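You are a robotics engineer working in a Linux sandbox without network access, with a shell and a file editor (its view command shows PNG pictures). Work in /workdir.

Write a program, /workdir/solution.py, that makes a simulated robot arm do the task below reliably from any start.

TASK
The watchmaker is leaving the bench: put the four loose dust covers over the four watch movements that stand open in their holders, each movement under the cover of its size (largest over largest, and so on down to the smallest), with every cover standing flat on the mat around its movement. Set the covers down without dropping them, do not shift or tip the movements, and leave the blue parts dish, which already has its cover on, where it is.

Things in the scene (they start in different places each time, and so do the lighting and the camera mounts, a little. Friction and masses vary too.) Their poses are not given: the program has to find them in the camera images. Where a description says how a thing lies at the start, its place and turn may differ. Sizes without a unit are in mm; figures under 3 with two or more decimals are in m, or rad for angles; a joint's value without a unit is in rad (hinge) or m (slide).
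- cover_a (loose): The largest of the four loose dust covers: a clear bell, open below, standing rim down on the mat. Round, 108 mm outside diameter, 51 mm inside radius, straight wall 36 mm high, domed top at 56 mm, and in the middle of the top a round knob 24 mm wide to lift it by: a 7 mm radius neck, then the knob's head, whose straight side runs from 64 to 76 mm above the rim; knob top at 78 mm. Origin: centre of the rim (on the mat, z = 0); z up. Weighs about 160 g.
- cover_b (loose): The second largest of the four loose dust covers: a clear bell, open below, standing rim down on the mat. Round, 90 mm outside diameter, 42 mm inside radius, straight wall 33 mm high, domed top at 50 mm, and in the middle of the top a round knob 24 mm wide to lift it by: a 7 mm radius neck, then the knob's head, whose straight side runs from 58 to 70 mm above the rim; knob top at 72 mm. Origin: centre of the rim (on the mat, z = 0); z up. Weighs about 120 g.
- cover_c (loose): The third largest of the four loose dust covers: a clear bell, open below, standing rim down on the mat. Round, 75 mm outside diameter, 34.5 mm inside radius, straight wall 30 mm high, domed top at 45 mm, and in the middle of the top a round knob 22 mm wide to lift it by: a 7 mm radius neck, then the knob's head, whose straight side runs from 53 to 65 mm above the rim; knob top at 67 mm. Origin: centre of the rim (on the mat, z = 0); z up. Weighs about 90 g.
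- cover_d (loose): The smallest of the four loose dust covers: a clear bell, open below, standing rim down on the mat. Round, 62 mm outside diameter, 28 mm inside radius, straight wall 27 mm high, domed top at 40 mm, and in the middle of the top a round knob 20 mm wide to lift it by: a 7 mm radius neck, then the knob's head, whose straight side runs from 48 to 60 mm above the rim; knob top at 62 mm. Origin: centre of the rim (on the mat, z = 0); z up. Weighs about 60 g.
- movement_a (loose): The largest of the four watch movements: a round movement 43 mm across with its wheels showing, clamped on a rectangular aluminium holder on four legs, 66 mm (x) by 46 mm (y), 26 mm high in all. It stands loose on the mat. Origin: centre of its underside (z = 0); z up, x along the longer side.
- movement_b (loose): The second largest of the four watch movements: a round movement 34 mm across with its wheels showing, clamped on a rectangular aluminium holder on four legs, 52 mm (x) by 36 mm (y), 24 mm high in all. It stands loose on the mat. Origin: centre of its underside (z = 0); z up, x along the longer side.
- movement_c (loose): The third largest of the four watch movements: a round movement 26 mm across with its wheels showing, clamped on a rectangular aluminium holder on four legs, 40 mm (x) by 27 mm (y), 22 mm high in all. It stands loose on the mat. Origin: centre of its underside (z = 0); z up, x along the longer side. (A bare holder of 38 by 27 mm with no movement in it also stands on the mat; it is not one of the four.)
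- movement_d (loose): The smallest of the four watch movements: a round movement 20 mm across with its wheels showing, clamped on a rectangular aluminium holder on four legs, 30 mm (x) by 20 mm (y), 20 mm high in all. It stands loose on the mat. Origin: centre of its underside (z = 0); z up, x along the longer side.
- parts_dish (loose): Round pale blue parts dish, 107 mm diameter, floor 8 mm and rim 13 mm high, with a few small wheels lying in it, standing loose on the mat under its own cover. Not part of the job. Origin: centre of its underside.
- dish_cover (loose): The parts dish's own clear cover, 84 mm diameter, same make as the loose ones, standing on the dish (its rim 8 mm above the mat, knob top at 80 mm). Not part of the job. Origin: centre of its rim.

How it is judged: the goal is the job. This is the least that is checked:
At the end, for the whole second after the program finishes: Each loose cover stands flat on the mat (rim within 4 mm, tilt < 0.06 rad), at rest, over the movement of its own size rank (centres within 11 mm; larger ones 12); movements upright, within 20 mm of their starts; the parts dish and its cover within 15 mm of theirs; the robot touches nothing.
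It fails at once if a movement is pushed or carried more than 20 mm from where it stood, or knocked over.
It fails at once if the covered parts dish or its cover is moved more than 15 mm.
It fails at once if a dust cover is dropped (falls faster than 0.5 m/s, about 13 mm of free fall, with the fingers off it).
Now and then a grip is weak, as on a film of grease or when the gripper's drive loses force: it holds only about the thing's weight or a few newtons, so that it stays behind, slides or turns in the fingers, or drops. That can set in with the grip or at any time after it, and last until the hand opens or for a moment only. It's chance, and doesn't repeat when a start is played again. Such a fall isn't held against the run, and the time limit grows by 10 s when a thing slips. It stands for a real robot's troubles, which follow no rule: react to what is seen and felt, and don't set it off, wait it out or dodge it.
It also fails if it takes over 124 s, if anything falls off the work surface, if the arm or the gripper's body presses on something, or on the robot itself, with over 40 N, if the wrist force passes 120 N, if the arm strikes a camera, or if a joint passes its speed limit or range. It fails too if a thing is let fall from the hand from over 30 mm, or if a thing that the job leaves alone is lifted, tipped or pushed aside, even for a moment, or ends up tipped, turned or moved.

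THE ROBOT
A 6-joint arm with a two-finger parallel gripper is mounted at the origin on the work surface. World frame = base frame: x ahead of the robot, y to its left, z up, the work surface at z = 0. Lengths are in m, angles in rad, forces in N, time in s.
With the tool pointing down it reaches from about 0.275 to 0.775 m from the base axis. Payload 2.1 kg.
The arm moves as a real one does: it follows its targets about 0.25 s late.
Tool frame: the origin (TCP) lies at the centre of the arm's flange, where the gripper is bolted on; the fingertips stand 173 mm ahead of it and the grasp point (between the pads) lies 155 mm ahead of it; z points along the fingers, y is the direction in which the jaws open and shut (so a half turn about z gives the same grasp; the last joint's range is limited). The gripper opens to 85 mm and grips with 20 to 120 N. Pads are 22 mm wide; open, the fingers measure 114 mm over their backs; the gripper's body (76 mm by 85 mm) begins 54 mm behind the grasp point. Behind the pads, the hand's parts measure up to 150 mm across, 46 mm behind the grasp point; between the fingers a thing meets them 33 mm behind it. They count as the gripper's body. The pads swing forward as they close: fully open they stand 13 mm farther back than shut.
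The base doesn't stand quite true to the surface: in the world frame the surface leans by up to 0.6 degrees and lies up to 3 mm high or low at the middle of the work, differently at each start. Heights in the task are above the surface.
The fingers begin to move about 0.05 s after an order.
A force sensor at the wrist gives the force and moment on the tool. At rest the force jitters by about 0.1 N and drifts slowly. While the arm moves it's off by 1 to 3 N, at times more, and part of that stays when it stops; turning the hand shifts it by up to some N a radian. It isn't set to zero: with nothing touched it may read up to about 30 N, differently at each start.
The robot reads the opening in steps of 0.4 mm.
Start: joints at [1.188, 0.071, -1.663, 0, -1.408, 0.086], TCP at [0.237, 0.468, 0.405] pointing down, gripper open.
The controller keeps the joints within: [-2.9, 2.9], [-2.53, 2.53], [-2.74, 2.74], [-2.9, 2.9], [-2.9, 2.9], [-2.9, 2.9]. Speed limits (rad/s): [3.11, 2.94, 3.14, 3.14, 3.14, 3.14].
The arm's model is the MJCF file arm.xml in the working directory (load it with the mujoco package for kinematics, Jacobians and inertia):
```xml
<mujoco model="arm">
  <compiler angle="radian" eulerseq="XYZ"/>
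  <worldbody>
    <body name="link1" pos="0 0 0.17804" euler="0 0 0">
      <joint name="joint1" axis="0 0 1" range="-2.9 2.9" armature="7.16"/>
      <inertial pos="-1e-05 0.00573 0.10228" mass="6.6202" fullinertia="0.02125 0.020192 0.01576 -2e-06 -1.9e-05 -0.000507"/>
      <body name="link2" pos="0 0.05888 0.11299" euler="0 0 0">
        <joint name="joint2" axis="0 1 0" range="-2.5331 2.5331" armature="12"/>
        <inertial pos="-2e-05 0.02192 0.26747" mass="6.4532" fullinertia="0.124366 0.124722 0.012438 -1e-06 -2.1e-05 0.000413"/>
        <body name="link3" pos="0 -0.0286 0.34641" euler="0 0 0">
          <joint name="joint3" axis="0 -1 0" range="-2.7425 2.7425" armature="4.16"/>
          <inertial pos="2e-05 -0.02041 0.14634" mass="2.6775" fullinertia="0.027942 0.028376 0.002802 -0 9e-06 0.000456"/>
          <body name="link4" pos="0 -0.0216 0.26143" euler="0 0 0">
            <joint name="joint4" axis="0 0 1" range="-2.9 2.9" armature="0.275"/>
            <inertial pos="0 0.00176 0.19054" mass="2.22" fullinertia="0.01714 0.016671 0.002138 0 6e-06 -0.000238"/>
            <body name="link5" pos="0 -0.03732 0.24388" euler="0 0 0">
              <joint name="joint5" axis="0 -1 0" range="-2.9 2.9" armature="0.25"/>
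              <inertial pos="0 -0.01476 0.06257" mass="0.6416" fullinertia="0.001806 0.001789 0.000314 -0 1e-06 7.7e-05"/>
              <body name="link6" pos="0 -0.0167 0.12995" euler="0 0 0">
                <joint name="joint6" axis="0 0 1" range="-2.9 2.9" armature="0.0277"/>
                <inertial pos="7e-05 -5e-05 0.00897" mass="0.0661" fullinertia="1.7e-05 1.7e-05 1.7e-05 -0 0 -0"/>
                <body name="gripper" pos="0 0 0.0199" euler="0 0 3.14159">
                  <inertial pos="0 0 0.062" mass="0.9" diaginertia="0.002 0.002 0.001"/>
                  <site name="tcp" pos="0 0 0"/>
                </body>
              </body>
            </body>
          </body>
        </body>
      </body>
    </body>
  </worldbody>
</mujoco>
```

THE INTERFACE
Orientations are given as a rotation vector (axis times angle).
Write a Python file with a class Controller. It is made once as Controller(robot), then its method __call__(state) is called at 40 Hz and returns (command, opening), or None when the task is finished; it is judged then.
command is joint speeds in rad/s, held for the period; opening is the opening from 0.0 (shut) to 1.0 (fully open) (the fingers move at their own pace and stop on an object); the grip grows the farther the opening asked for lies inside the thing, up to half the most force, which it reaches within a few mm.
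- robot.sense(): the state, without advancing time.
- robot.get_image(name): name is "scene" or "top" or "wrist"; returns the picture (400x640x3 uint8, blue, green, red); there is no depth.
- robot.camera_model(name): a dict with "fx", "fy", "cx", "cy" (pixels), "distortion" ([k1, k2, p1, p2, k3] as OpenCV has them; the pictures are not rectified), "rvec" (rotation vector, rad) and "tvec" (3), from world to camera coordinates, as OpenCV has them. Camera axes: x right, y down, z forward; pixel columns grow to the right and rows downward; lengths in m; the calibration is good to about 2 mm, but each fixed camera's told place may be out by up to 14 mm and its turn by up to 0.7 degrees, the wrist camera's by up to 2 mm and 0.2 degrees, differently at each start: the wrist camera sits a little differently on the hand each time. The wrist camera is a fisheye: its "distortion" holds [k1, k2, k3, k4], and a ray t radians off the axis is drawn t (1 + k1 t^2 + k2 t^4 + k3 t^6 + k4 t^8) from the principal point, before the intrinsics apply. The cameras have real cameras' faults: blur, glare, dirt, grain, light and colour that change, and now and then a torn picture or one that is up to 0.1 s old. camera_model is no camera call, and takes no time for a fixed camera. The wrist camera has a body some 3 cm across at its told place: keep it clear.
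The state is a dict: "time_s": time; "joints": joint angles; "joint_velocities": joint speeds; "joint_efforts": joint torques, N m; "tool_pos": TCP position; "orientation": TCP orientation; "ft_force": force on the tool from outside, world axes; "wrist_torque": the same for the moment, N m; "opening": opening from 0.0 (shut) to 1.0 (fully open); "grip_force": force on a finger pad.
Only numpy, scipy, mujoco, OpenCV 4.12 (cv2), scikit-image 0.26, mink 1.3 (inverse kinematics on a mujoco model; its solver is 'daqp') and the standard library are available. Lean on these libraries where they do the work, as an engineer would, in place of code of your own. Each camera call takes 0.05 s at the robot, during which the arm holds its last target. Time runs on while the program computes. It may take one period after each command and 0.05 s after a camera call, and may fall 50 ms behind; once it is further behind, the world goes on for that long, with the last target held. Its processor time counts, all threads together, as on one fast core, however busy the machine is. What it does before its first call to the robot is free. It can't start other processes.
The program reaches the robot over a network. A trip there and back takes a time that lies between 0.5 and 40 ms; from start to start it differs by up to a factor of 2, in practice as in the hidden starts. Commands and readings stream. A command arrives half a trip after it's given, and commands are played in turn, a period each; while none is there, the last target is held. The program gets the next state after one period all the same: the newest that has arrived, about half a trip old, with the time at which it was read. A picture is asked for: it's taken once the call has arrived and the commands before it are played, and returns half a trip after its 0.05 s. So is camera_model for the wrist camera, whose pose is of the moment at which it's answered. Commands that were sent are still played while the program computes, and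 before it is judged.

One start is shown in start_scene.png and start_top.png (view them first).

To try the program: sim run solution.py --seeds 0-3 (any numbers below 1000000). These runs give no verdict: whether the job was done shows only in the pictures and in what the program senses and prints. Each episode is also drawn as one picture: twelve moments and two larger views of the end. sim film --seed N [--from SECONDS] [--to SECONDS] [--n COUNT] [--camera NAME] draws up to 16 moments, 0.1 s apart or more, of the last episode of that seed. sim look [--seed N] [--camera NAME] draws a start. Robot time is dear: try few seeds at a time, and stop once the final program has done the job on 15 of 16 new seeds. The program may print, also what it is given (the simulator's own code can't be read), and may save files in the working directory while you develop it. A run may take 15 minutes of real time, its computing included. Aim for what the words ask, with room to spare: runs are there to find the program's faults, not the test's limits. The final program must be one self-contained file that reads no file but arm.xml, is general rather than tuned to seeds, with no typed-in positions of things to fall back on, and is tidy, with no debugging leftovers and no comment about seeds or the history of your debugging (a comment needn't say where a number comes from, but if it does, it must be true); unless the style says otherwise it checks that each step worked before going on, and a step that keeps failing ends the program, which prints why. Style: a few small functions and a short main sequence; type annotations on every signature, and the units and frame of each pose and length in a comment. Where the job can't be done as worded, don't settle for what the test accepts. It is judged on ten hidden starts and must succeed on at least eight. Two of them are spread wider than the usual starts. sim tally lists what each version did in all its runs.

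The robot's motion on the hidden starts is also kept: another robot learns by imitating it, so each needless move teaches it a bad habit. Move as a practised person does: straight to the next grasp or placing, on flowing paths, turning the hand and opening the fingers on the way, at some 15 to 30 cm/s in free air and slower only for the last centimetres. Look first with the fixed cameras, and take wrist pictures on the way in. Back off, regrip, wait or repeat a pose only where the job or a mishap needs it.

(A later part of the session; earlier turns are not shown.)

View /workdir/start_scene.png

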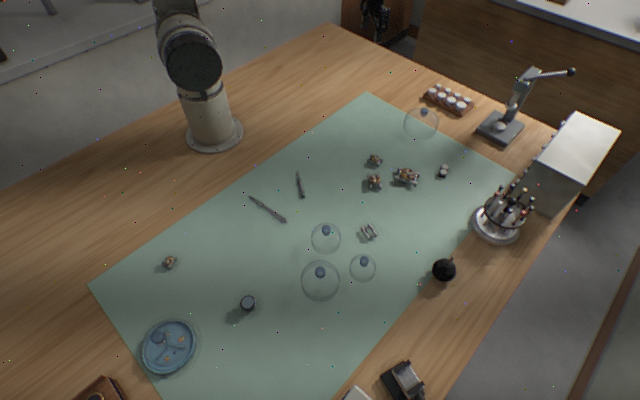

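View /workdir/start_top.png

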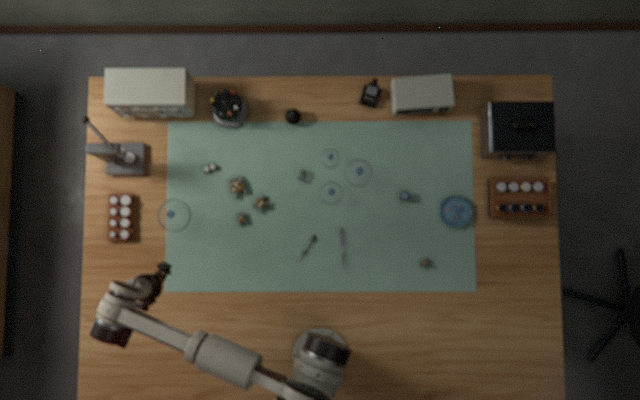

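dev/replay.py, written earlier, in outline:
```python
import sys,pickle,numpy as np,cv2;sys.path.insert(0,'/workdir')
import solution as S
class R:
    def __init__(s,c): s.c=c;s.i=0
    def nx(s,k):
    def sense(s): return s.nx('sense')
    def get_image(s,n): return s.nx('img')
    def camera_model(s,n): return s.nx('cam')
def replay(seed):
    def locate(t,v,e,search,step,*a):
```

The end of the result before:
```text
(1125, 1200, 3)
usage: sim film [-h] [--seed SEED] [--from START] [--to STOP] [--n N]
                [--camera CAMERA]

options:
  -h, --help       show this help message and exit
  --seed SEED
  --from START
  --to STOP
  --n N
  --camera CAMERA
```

```bash
cd /workdir && cat dev/g.py | head -30
```

```text
import sys,pickle,time,glob;sys.path.insert(0,'/workdir')
from solution import *
np.set_printoptions(precision=1,suppress=True,linewidth=160)
cv2.setNumThreads(1)
class R:
    def __init__(s,P): s.P={n:[p for p in P if p['name']==n] for n in('top','scene')};s.i=0
    def camera_model(s,n): return s.P[n][0]['cam']
    def get_image(s,n): s.i+=1;return s.P[n][s.i%3]['im']
if __name__=='__main__':
  rows=[]
  for s in range(1,25):
    r=R(pickle.load(open(f'/workdir/dev/data/c{s}.pkl','rb'))['pics']);t0=time.time();T=survey(r);t0=time.time()-t0
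    im=(np.exp(fixed_views(r)[0].plan(AREA_CENTRE,.03,AREA_HALF,AREA_STEP))-8);im=np.clip(im*160/np.median(im),0,255).astype('u1').transpose(1,0,2)[::-1,::-1].copy()
    px=lambda p:(int(248-p[1]/AREA_STEP),int(128-(p[0]-.49)/AREA_STEP))
    cv2.circle(im,px(T[0].anchor),21,(255,0,0));out=[]
    for k in('cover','movement'):
        L=[t for t in T if t.kind==k];V=np.array([t.votes for t in L]);i,j=linear_sum_assignment(-V);best=V[i,j].sum();m=[]
        for a,b in zip(i,j):
            W=V.copy();W[a,b]=-99;m.append(best-W[linear_sum_assignment(-W)].sum())
            cv2.putText(im,('ABCD' if k=='cover' else 'abcd')[b],px(L[a].anchor+[.02,-.02,0]),0,.5,(0,0,255))
        for t in L: cv2.circle(im,px(t.anchor),1,(0,255,255) if k=='cover' else (255,0,255),-1)
        out+=[V[i,j],np.array(m),np.delete(V,i,0).max(1)]
    print(s,round(t0,2),*out);cv2.putText(im,str(s),(3,20),0,.7,(0,255,255),2);rows.append(im)
  cv2.imwrite('/workdir/m.png',np.vstack([np.hstack(rows[i:i+4]) for i in range(0,24,4)]))
```

View /workdir/m.png

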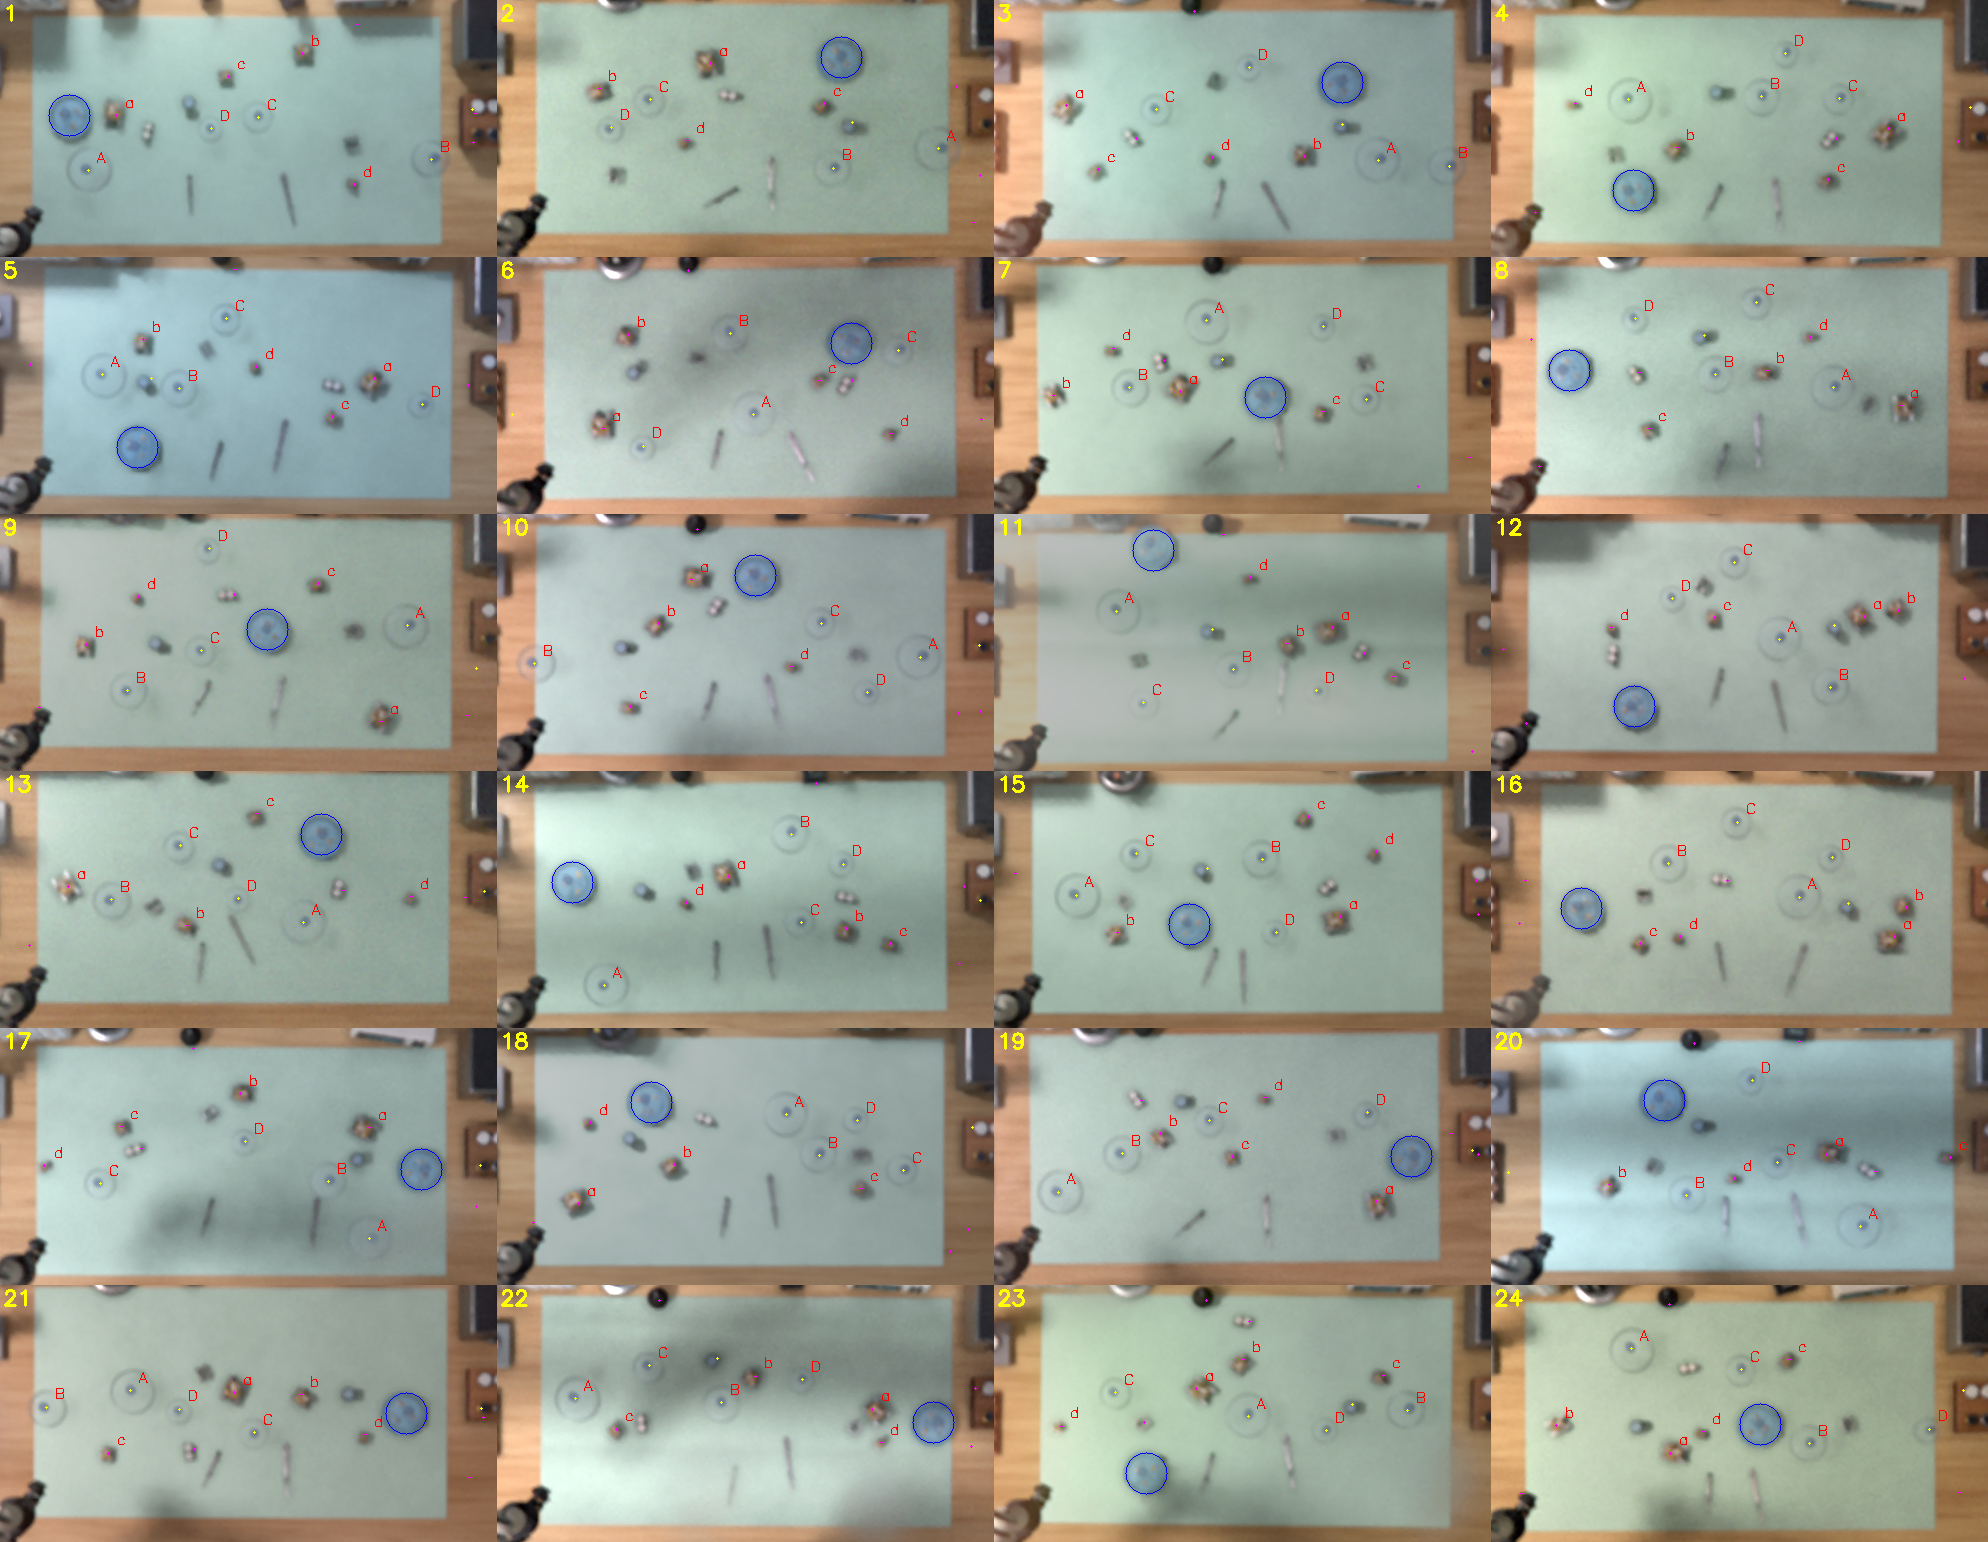

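```bash
cd /workdir && cat > dev/ends.py <<'P'
import sys,glob,cv2,numpy as np,os
rows=[]
for s in sys.argv[1:]:
    im=cv2.imread(max(glob.glob(f'pics/film_*_{s}.png'),key=os.path.getmtime))[675:]
    w=im[:,:600];t=cv2.resize(im[100:340,690:1110],(788,450),interpolation=cv2.INTER_CUBIC)
    r=np.hstack([w,t]);r=np.clip(r*(140/np.median(t)),0,255).astype('u1');cv2.putText(r,s,(610,30),0,1,(0,0,255),2);rows.append(r)
cv2.imwrite('m.png',np.vstack(rows))
P
sim run solution.py --seeds 204-207; python dev/ends.py 200 201 202 203; cp m.png m1.png;  python dev/ends.py 204 205 206 207
```

View /workdir/m1.png

View /workdir/m.png

```text
seed 204: ran (36.25 s, 0.28 s of it while the program computed)
  peaks (forces smoothed over 0.04 s; joint_speed as a share of its limit): {'wrist_N': 25.15, 'joint_speed': 0.23}
  printed:
    All four movements are covered; from the largest down, [0, 1, 0, 1] mm off centre.
seed 205: ran (34.67 s, 0.27 s of it while the program computed)
  peaks (forces smoothed over 0.04 s; joint_speed as a share of its limit): {'wrist_N': 25.66, 'joint_speed': 0.21}
  printed:
    All four movements are covered; from the largest down, [1, 1, 0, 0] mm off centre.
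seed 206: ran (40.38 s, 0.33 s of it while the program computed)
  peaks (forces smoothed over 0.04 s; joint_speed as a share of its limit): {'wrist_N': 22.03, 'joint_speed': 0.2}
  printed:
    Mishap with cover d: it slipped from the fingers.
    All four movements are covered; from the largest down, [0, 0, 1, 1] mm off centre.
seed 207: ran (38.25 s, 0.23 s of it while the program computed)
  peaks (forces smoothed over 0.04 s; joint_speed as a share of its limit): {'wrist_N': 17.29, 'joint_speed': 0.29}
  printed:
    All four movements are covered; from the largest down, [0, 0, 1, 0] mm off centre.
seed 204 drawn, picture: /workdir/pics/film_64_204.png
seed 205 drawn, picture: /workdir/pics/film_64_205.png
seed 206 drawn, picture: /workdir/pics/film_64_206.png
seed 207 drawn, picture: /workdir/pics/film_64_207.png
4 run
```

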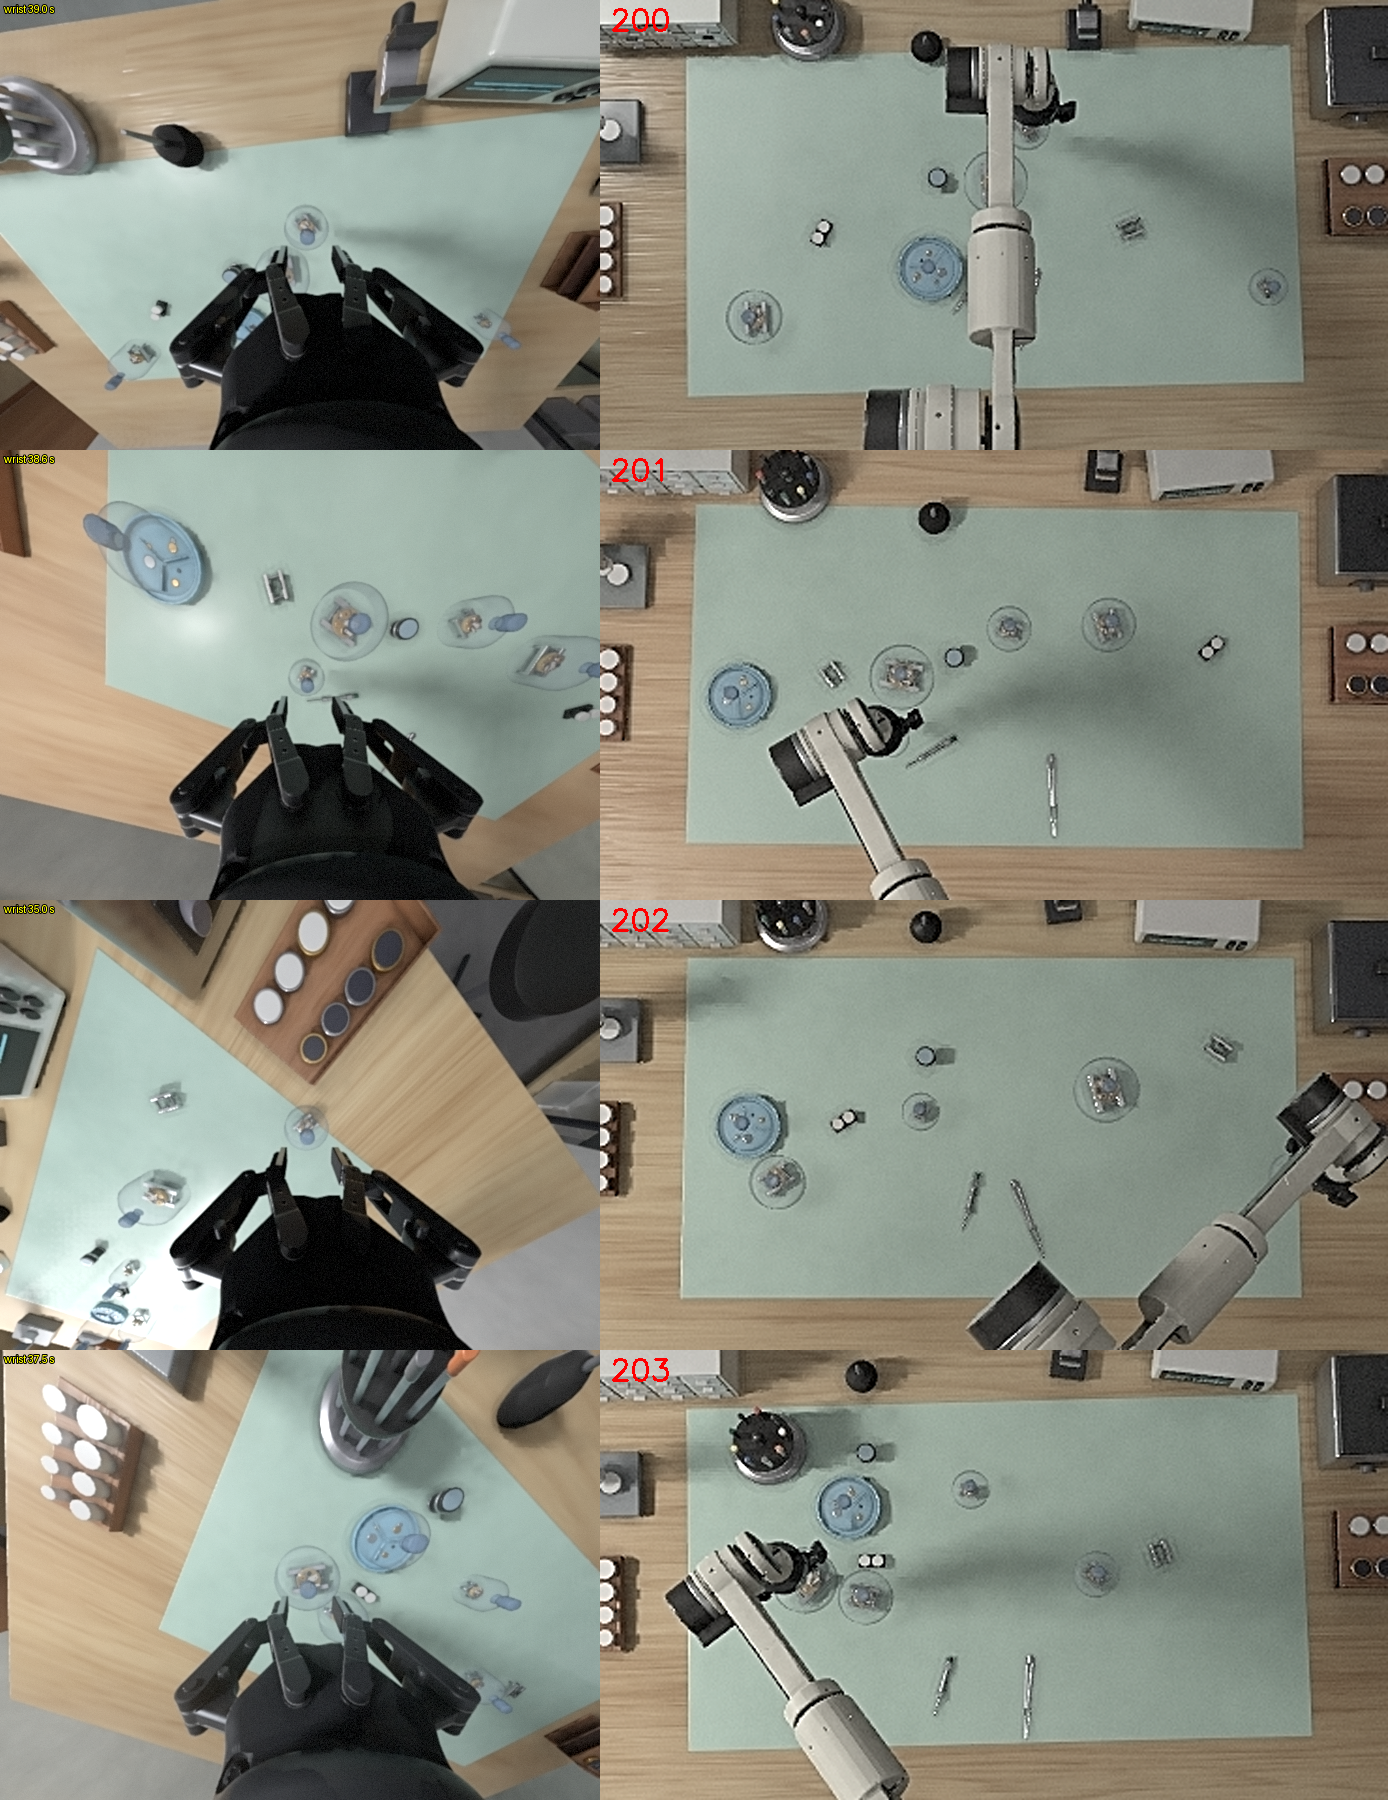

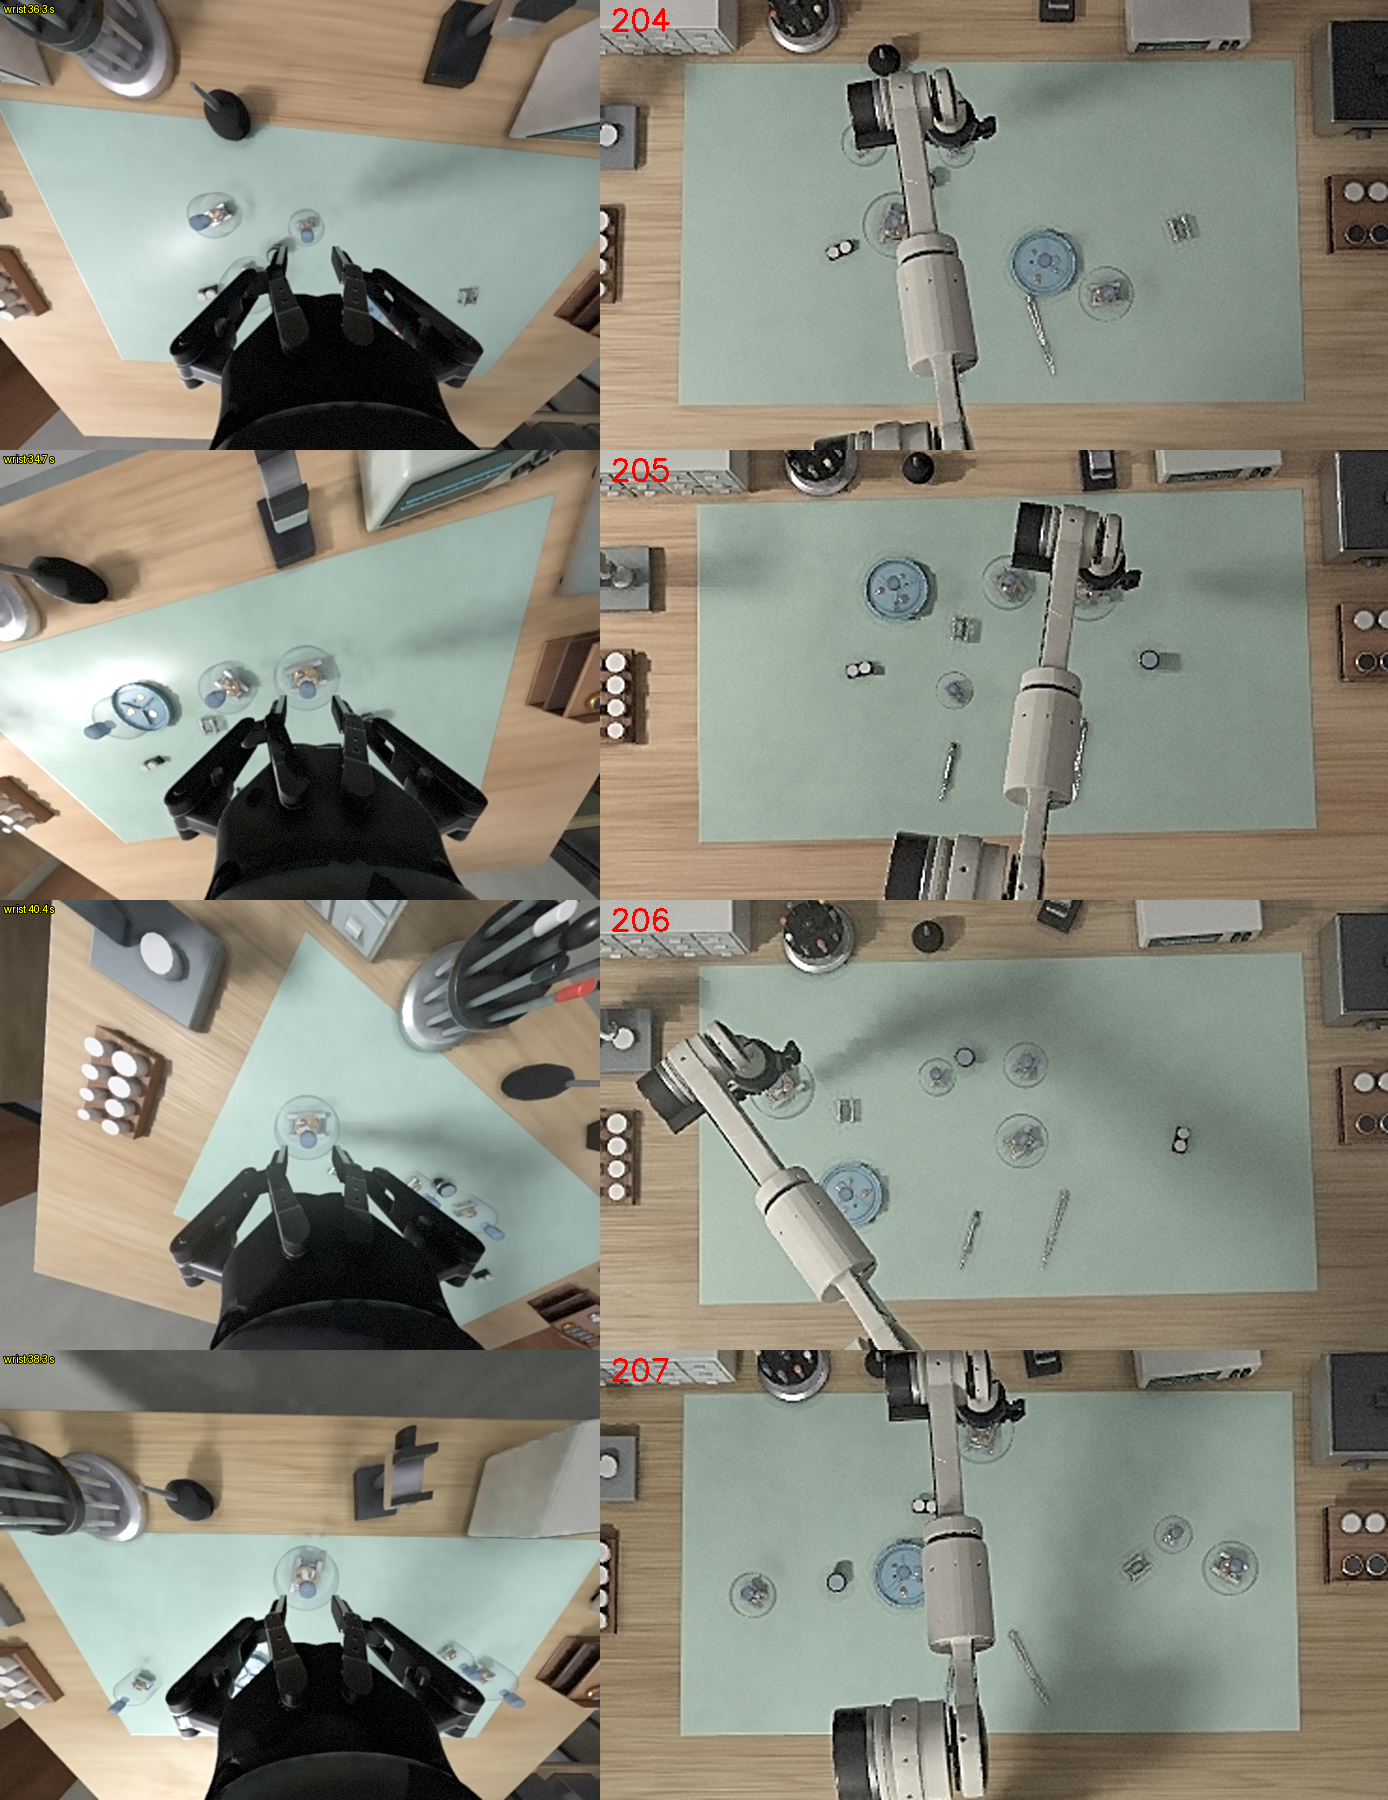

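```bash
cd /workdir && sim run solution.py --seeds 208-211; python dev/ends.py 208 209 210 211
```

View /workdir/m.png

```text
seed 208: ran (34.9 s, 0.23 s of it while the program computed)
  peaks (forces smoothed over 0.04 s; joint_speed as a share of its limit): {'wrist_N': 25.78, 'joint_speed': 0.29}
  printed:
    All four movements are covered; from the largest down, [0, 0, 0, 0] mm off centre.
seed 209: ran (34.27 s, 0.33 s of it while the program computed)
  peaks (forces smoothed over 0.04 s; joint_speed as a share of its limit): {'wrist_N': 22.27, 'joint_speed': 0.27}
  printed:
    All four movements are covered; from the largest down, [0, 1, 1, 0] mm off centre.
seed 210: ran (34.88 s, 0.34 s of it while the program computed)
  peaks (forces smoothed over 0.04 s; joint_speed as a share of its limit): {'wrist_N': 26.29, 'joint_speed': 0.25}
  printed:
    All four movements are covered; from the largest down, [1, 0, 0, 1] mm off centre.
seed 211: ran (36.06 s, 0.25 s of it while the program computed)
  peaks (forces smoothed over 0.04 s; joint_speed as a share of its limit): {'wrist_N': 26.21, 'joint_speed': 0.28}
  printed:
    All four movements are covered; from the largest down, [1, 1, 1, 1] mm off centre.
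seed 208 drawn, picture: /workdir/pics/film_68_208.png
seed 209 drawn, picture: /workdir/pics/film_68_209.png
seed 210 drawn, picture: /workdir/pics/film_68_210.png
seed 211 drawn, picture: /workdir/pics/film_68_211.png
4 run
```

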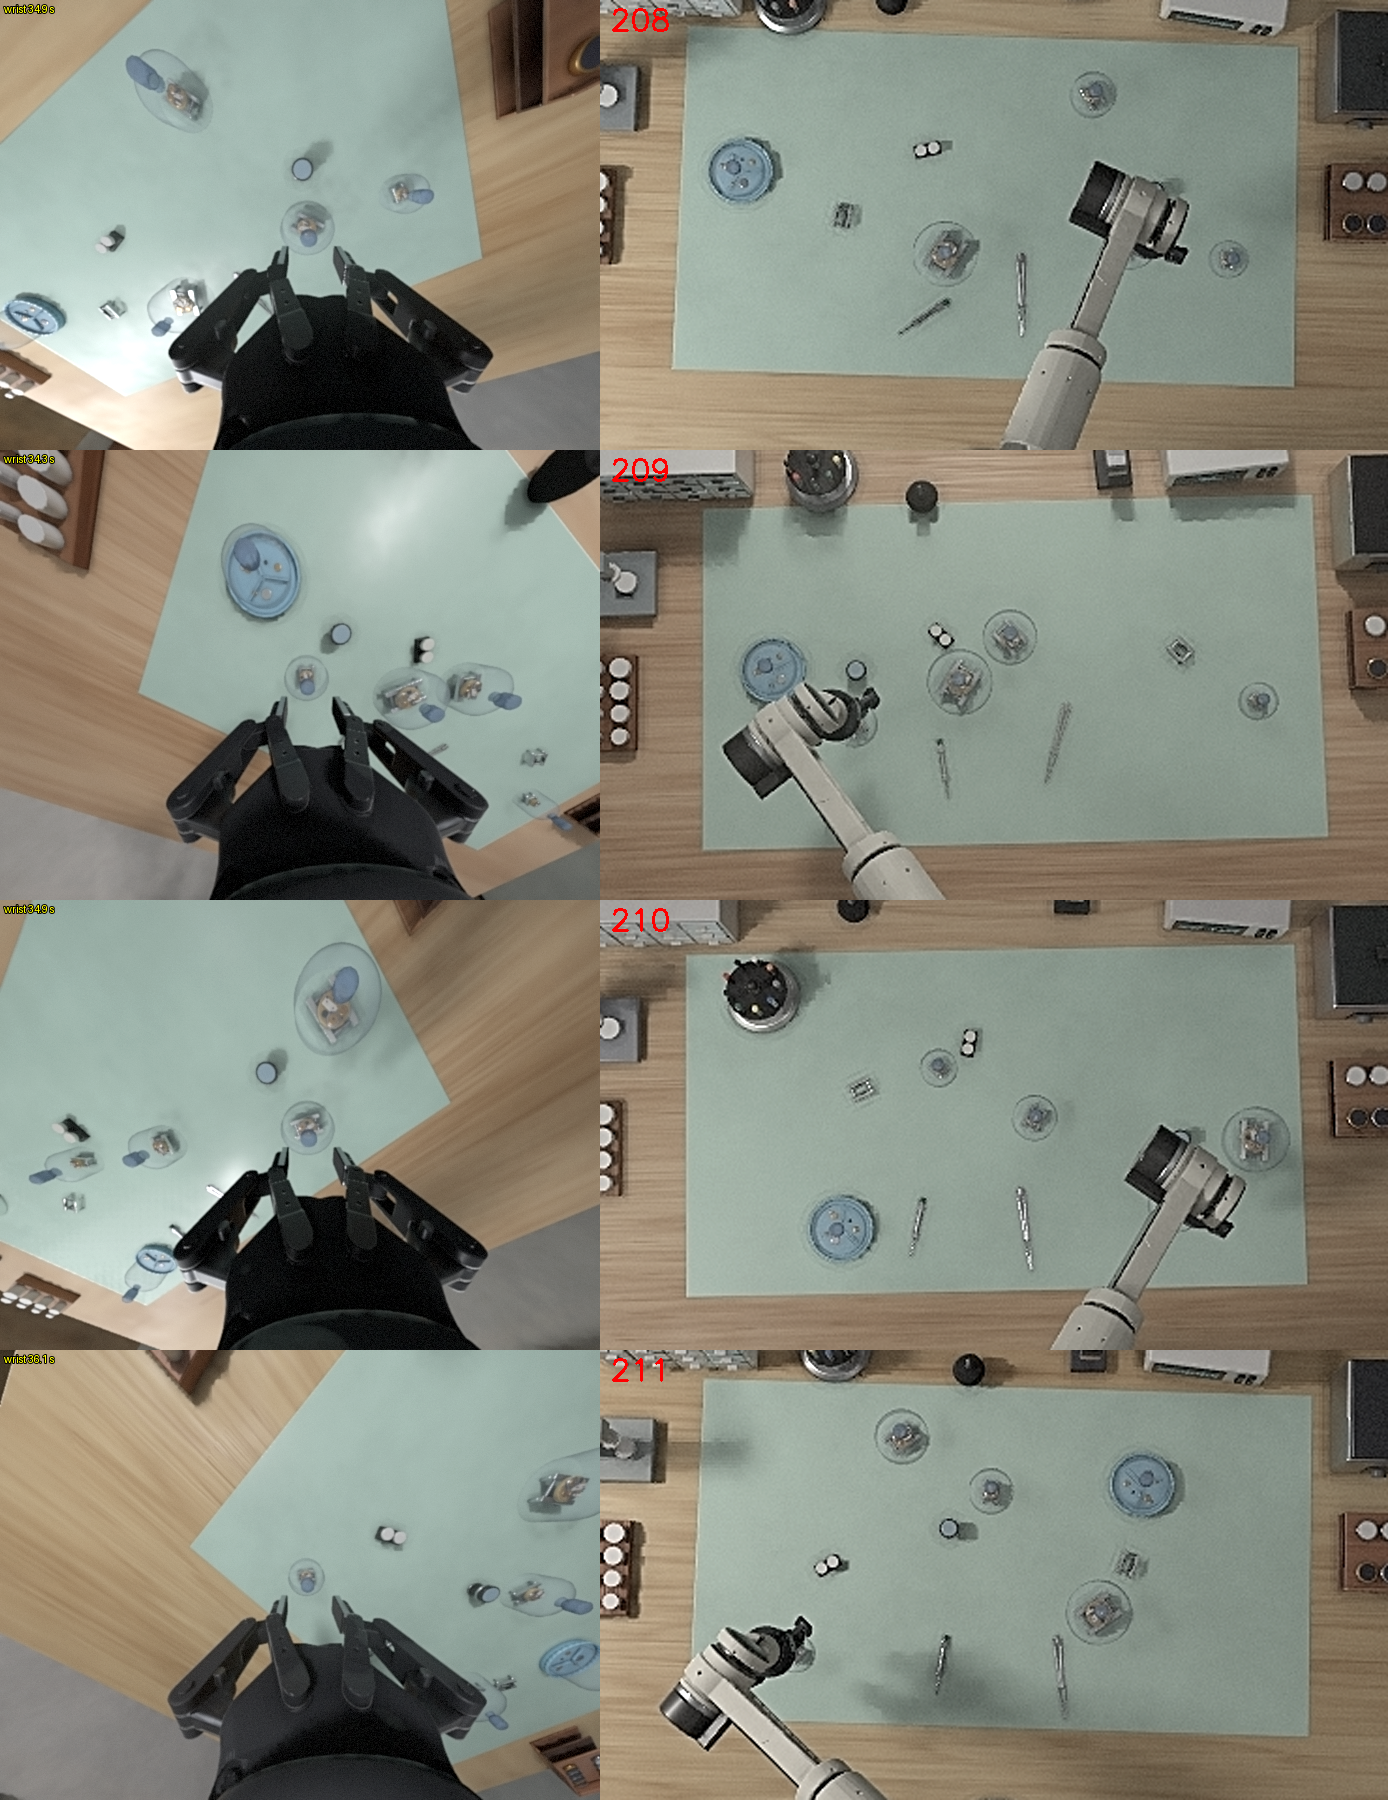

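```bash
cd /workdir && sim run solution.py --seeds 212-215; python dev/ends.py 212 213 214 215; md5sum solution.py; sim tally | tail -30
```

View /workdir/m.png

```text
seed 212: ran (36.8 s, 0.3 s of it while the program computed)
  peaks (forces smoothed over 0.04 s; joint_speed as a share of its limit): {'wrist_N': 18.03, 'joint_speed': 0.22}
  printed:
    All four movements are covered; from the largest down, [1, 1, 0, 0] mm off centre.
seed 213: ran (35.71 s, 0.14 s of it while the program computed)
  peaks (forces smoothed over 0.04 s; joint_speed as a share of its limit): {'wrist_N': 19.48, 'joint_speed': 0.25}
  printed:
    Mishap with cover b: it slipped from the fingers.
    All four movements are covered; from the largest down, [0, 3, 0, 0] mm off centre.
seed 214: ran (34.55 s, 0.16 s of it while the program computed)
  peaks (forces smoothed over 0.04 s; joint_speed as a share of its limit): {'wrist_N': 23.65, 'joint_speed': 0.26}
  printed:
    Mishap with cover a: it slipped from the fingers.
    All four movements are covered; from the largest down, [0, 1, 1, 0] mm off centre.
seed 215: ran (33.69 s, 0.28 s of it while the program computed)
  peaks (forces smoothed over 0.04 s; joint_speed as a share of its limit): {'wrist_N': 36.28, 'joint_speed': 0.31}
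  printed:
    All four movements are covered; from the largest down, [1, 1, 1, 1] mm off centre.
seed 212 drawn, picture: /workdir/pics/film_72_212.png
seed 213 drawn, picture: /workdir/pics/film_72_213.png
seed 214 drawn, picture: /workdir/pics/film_72_214.png
seed 215 drawn, picture: /workdir/pics/film_72_215.png
4 run
46aa2c90ccd83f9282de8f6d2f48978d  solution.py
version 1, dev/probe.py: 1 runs, on seeds 0; peak wrist force 1 N, highest fall 0 mm, largest shift of a thing to be left alone 0 mm
version 2, dev/cap.py: 24 runs, on seeds 1-24; peak wrist force 0 N, highest fall 0 mm, largest shift of a thing to be left alone 0 mm
version 3, dev/logged.py: 1 runs, on seeds 2; peak wrist force 32 N, highest fall 0 mm, largest shift of a thing to be left alone 0 mm
version 4, dev/logged.py: 4 runs, on seeds 1,11,16,22; peak wrist force 26 N, highest fall 0 mm, largest shift of a thing to be left alone 2 mm
version 5, dev/logged.py: 4 runs, on seeds 6,17,20,22; peak wrist force 24 N, highest fall 0 mm, largest shift of a thing to be left alone 3 mm
version 6, dev/logged.py: 4 runs, on seeds 12,17,22,24; peak wrist force 31 N, highest fall 0 mm, largest shift of a thing to be left alone 1 mm
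version 7, dev/logged.py: 8 runs, on seeds 100-107; peak wrist force 28 N, highest fall 0 mm, largest shift of a thing to be left alone 0 mm
version 8, dev/logged.py: 3 runs, on seeds 12,22,100; peak wrist force 26 N, highest fall 1 mm, largest shift of a thing to be left alone 9 mm
version 9, dev/logged.py: 4 runs, on seeds 108-111; peak wrist force 26 N, highest fall 0 mm, largest shift of a thing to be left alone 0 mm
version 10, dev/injected.py: 1 runs, on seeds 112; peak wrist force 32 N, highest fall 0 mm, largest shift of a thing to be left alone 0 mm
version 11, dev/injected.py: 2 runs, on seeds 112-113; peak wrist force 27 N, highest fall 0 mm, largest shift of a thing to be left alone 0 mm
version 12, solution.py as it stands: 16 runs, on seeds 200-215; peak wrist force 36 N, highest fall 0 mm, largest shift of a thing to be left alone 0 mm
```

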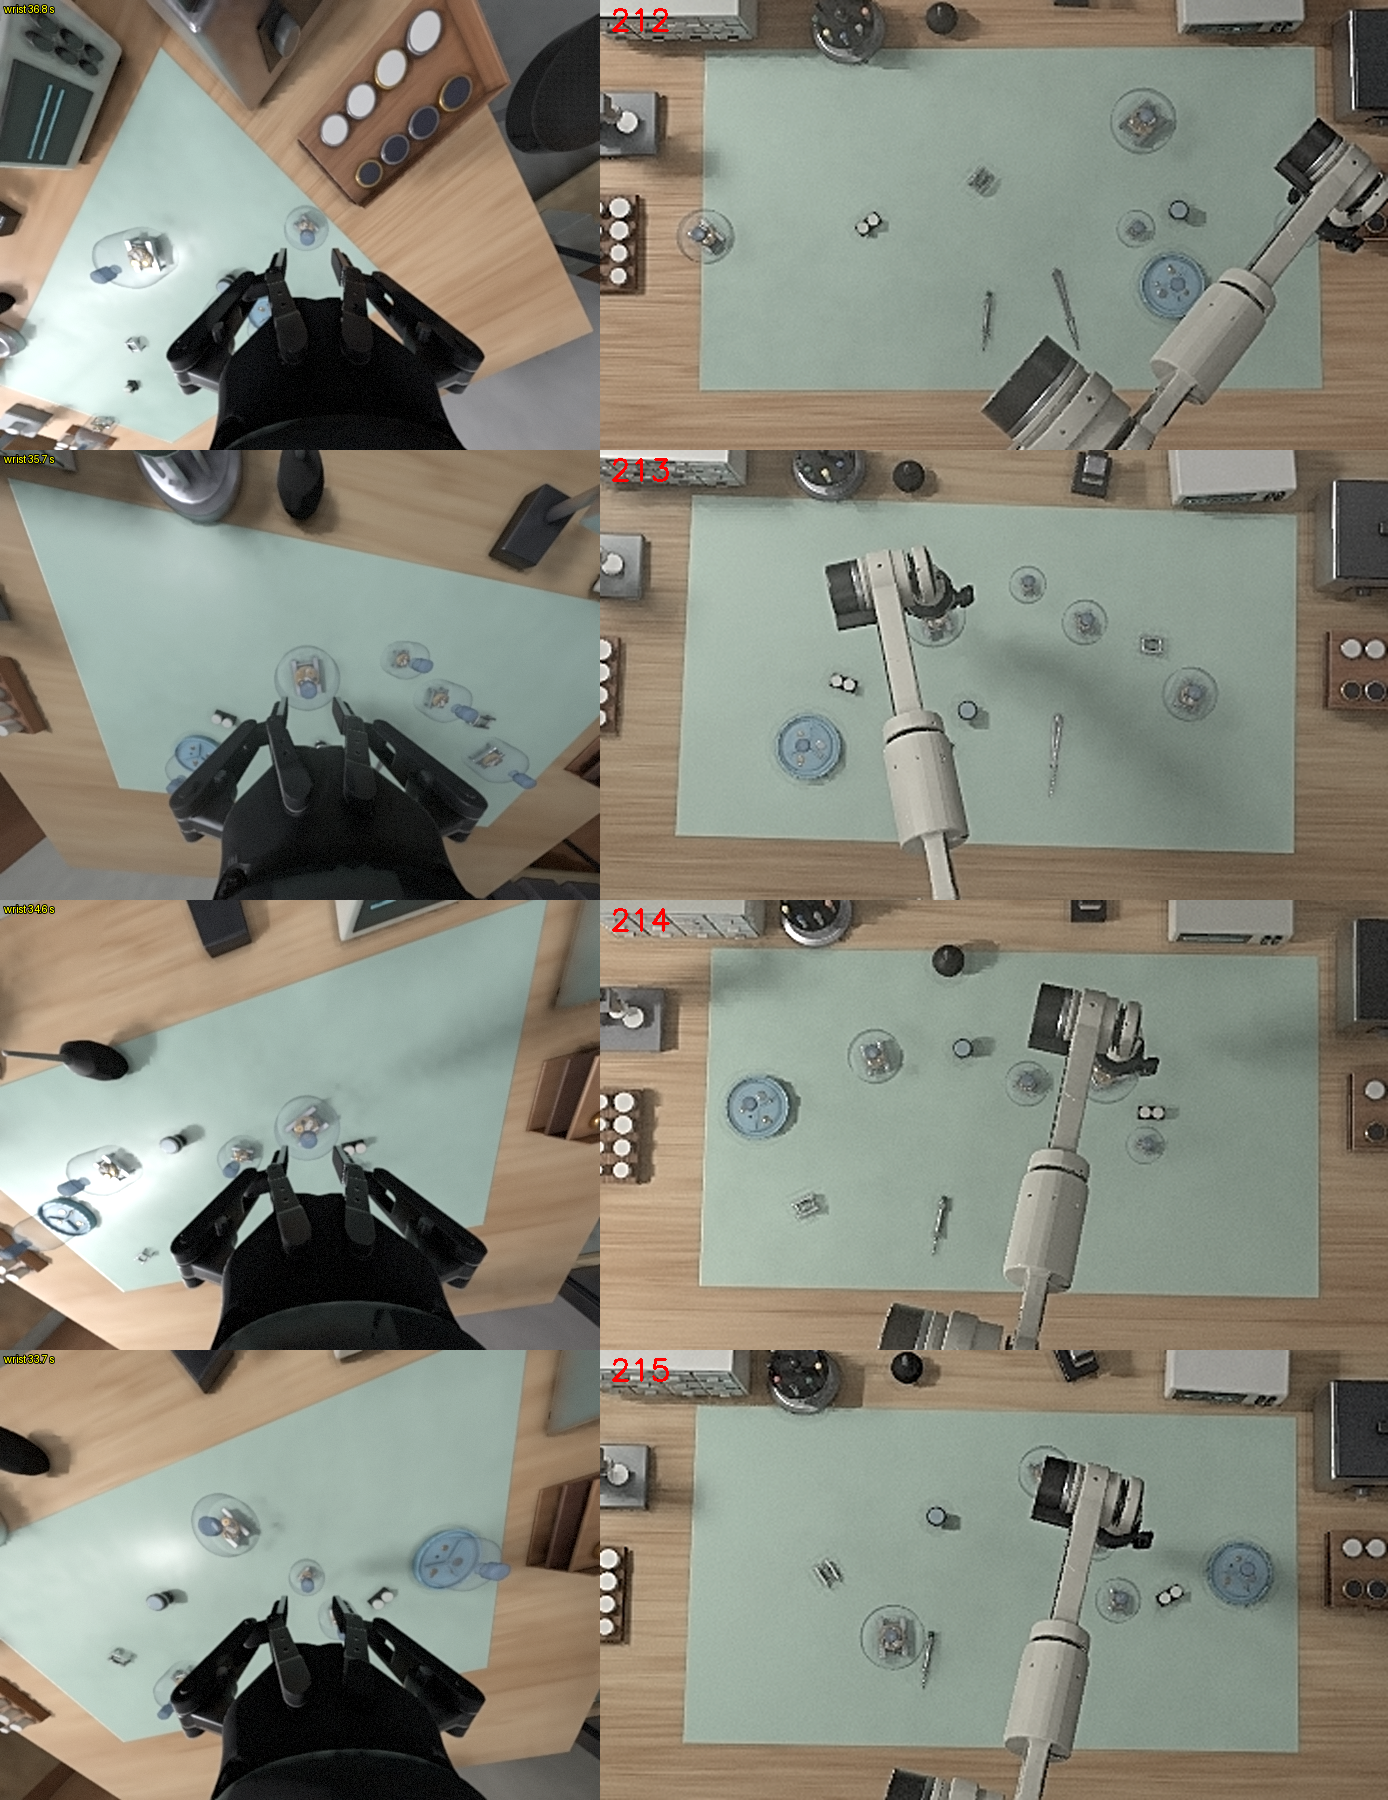

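```bash
cd /workdir && sim film --seed 215 --camera wrist --n 16; python - <<'P'
import sys,io,contextlib;sys.path.insert(0,'dev');import replay as R,numpy as np
S=R.S;o=S.Bench.observe;out=[]
def f(b,s):
    o(b,s)
    if b.held and b.held.rank==0: out.append(((S.landing(b,0)[0]-b.position(b.movements[0]))[:2]*1e3).round(1))
S.Bench.observe=f;R.replay('12');print(out)
P
```

```text
picture: /workdir/pics/part_0_215.png
diverged at 754: img vs tick
[]
```

```bash
cd /workdir && python - <<'P'
import sys,pickle;sys.path.insert(0,'dev');import replay as R,numpy as np
S=R.S;r=R.R(pickle.load(open('dev/data/r12.pkl','rb'))['calls']);c=S.Controller(r);c.arm.sense(r.nx('tick'));b=c.bench=S.Bench(S.survey(r))
while r.i<len(r.c):
    if r.c[r.i][0]=='tick':
        c.arm.sense(r.nx('tick'))
        if c.arm.grips() and not b.held: b.held=min(b.covers,key=lambda t:np.linalg.norm((b.position(t)-c.arm.tip)[:2]));c.grip_height=c.arm.tip[2]
        elif b.held and c.arm.gap>.03: b.relocate(b.held,c.arm.tip[:2],.003,.0005);b.held=None
    else:
        c.look()
        if b.held and b.held.rank==0: print(round(c.arm.state['time_s'],1),((S.landing(b,0)[0]-b.position(b.movements[0]))[:2]*1e3).round(1))
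P
```

View /workdir/pics/part_0_215.png

```text
19.8 [ 8.5 -1.5]
20.5 [6.5 1. ]
21.1 [6. 1.]
22.7 [6. 1.]
24.3 [6. 1.]
24.8 [6.5 1. ]
29.6 [6.5 1. ]
```

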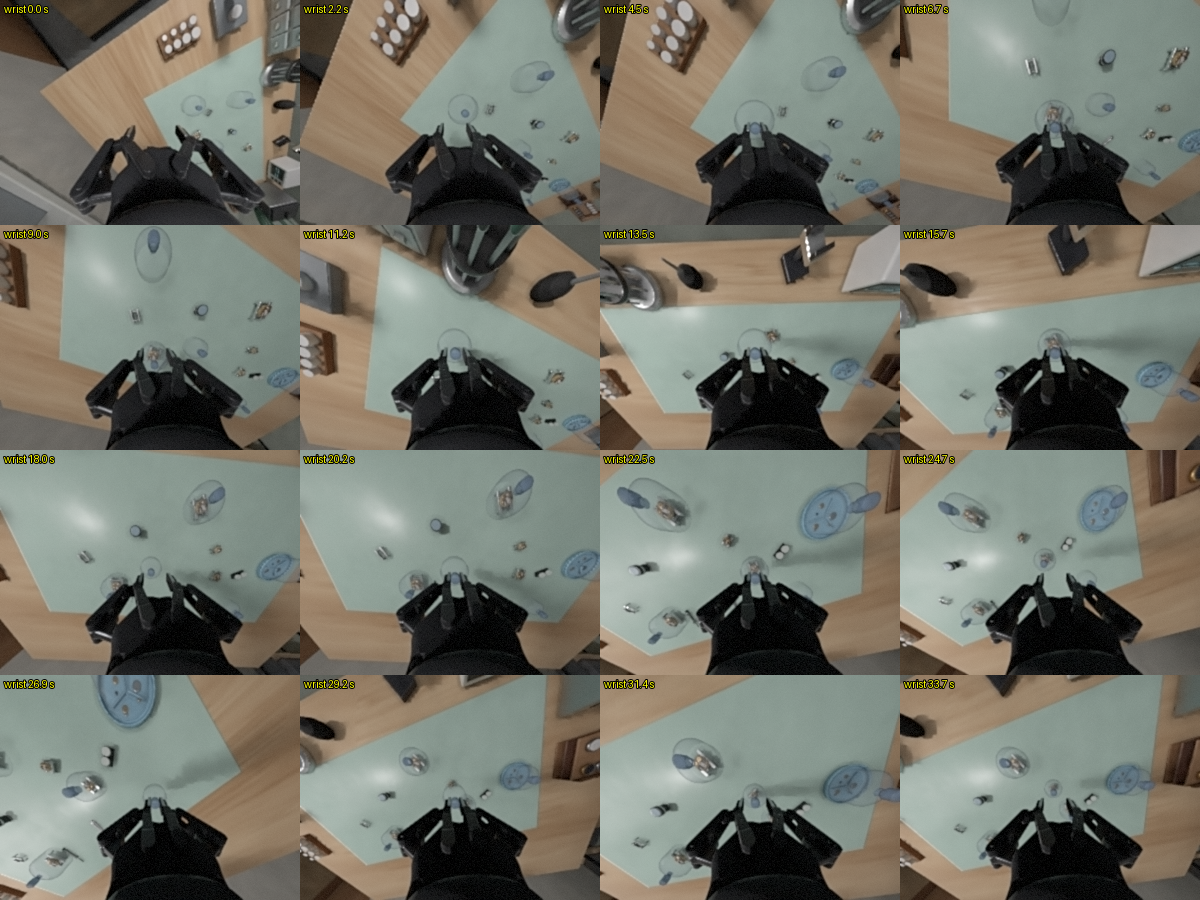

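```bash
cd /workdir && sim film --seed 215 --camera top --from 33 --to 33.6 --n 1; python - <<'P'
import cv2,glob,os,numpy as np
f=max(glob.glob('pics/part_*_215.png'),key=os.path.getmtime);print(f,cv2.imread(f).shape)
im=cv2.imread('pics/film_72_215.png')[675:]
cv2.imwrite('m.png',cv2.resize(im[220:290,815:885],None,fx=10,fy=10,interpolation=cv2.INTER_CUBIC))
P
```

View /workdir/m.png

```text
picture: /workdir/pics/part_1_215.png
pics/part_1_215.png (450, 1200, 3)
```

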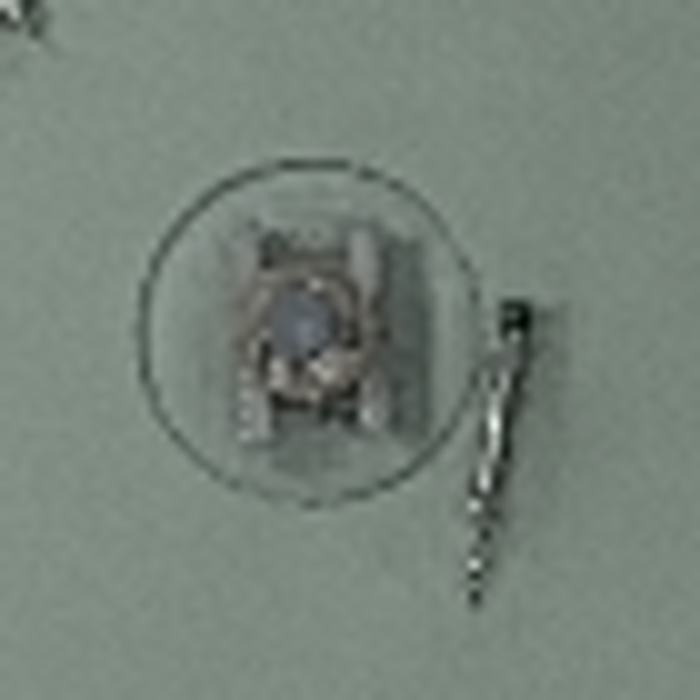

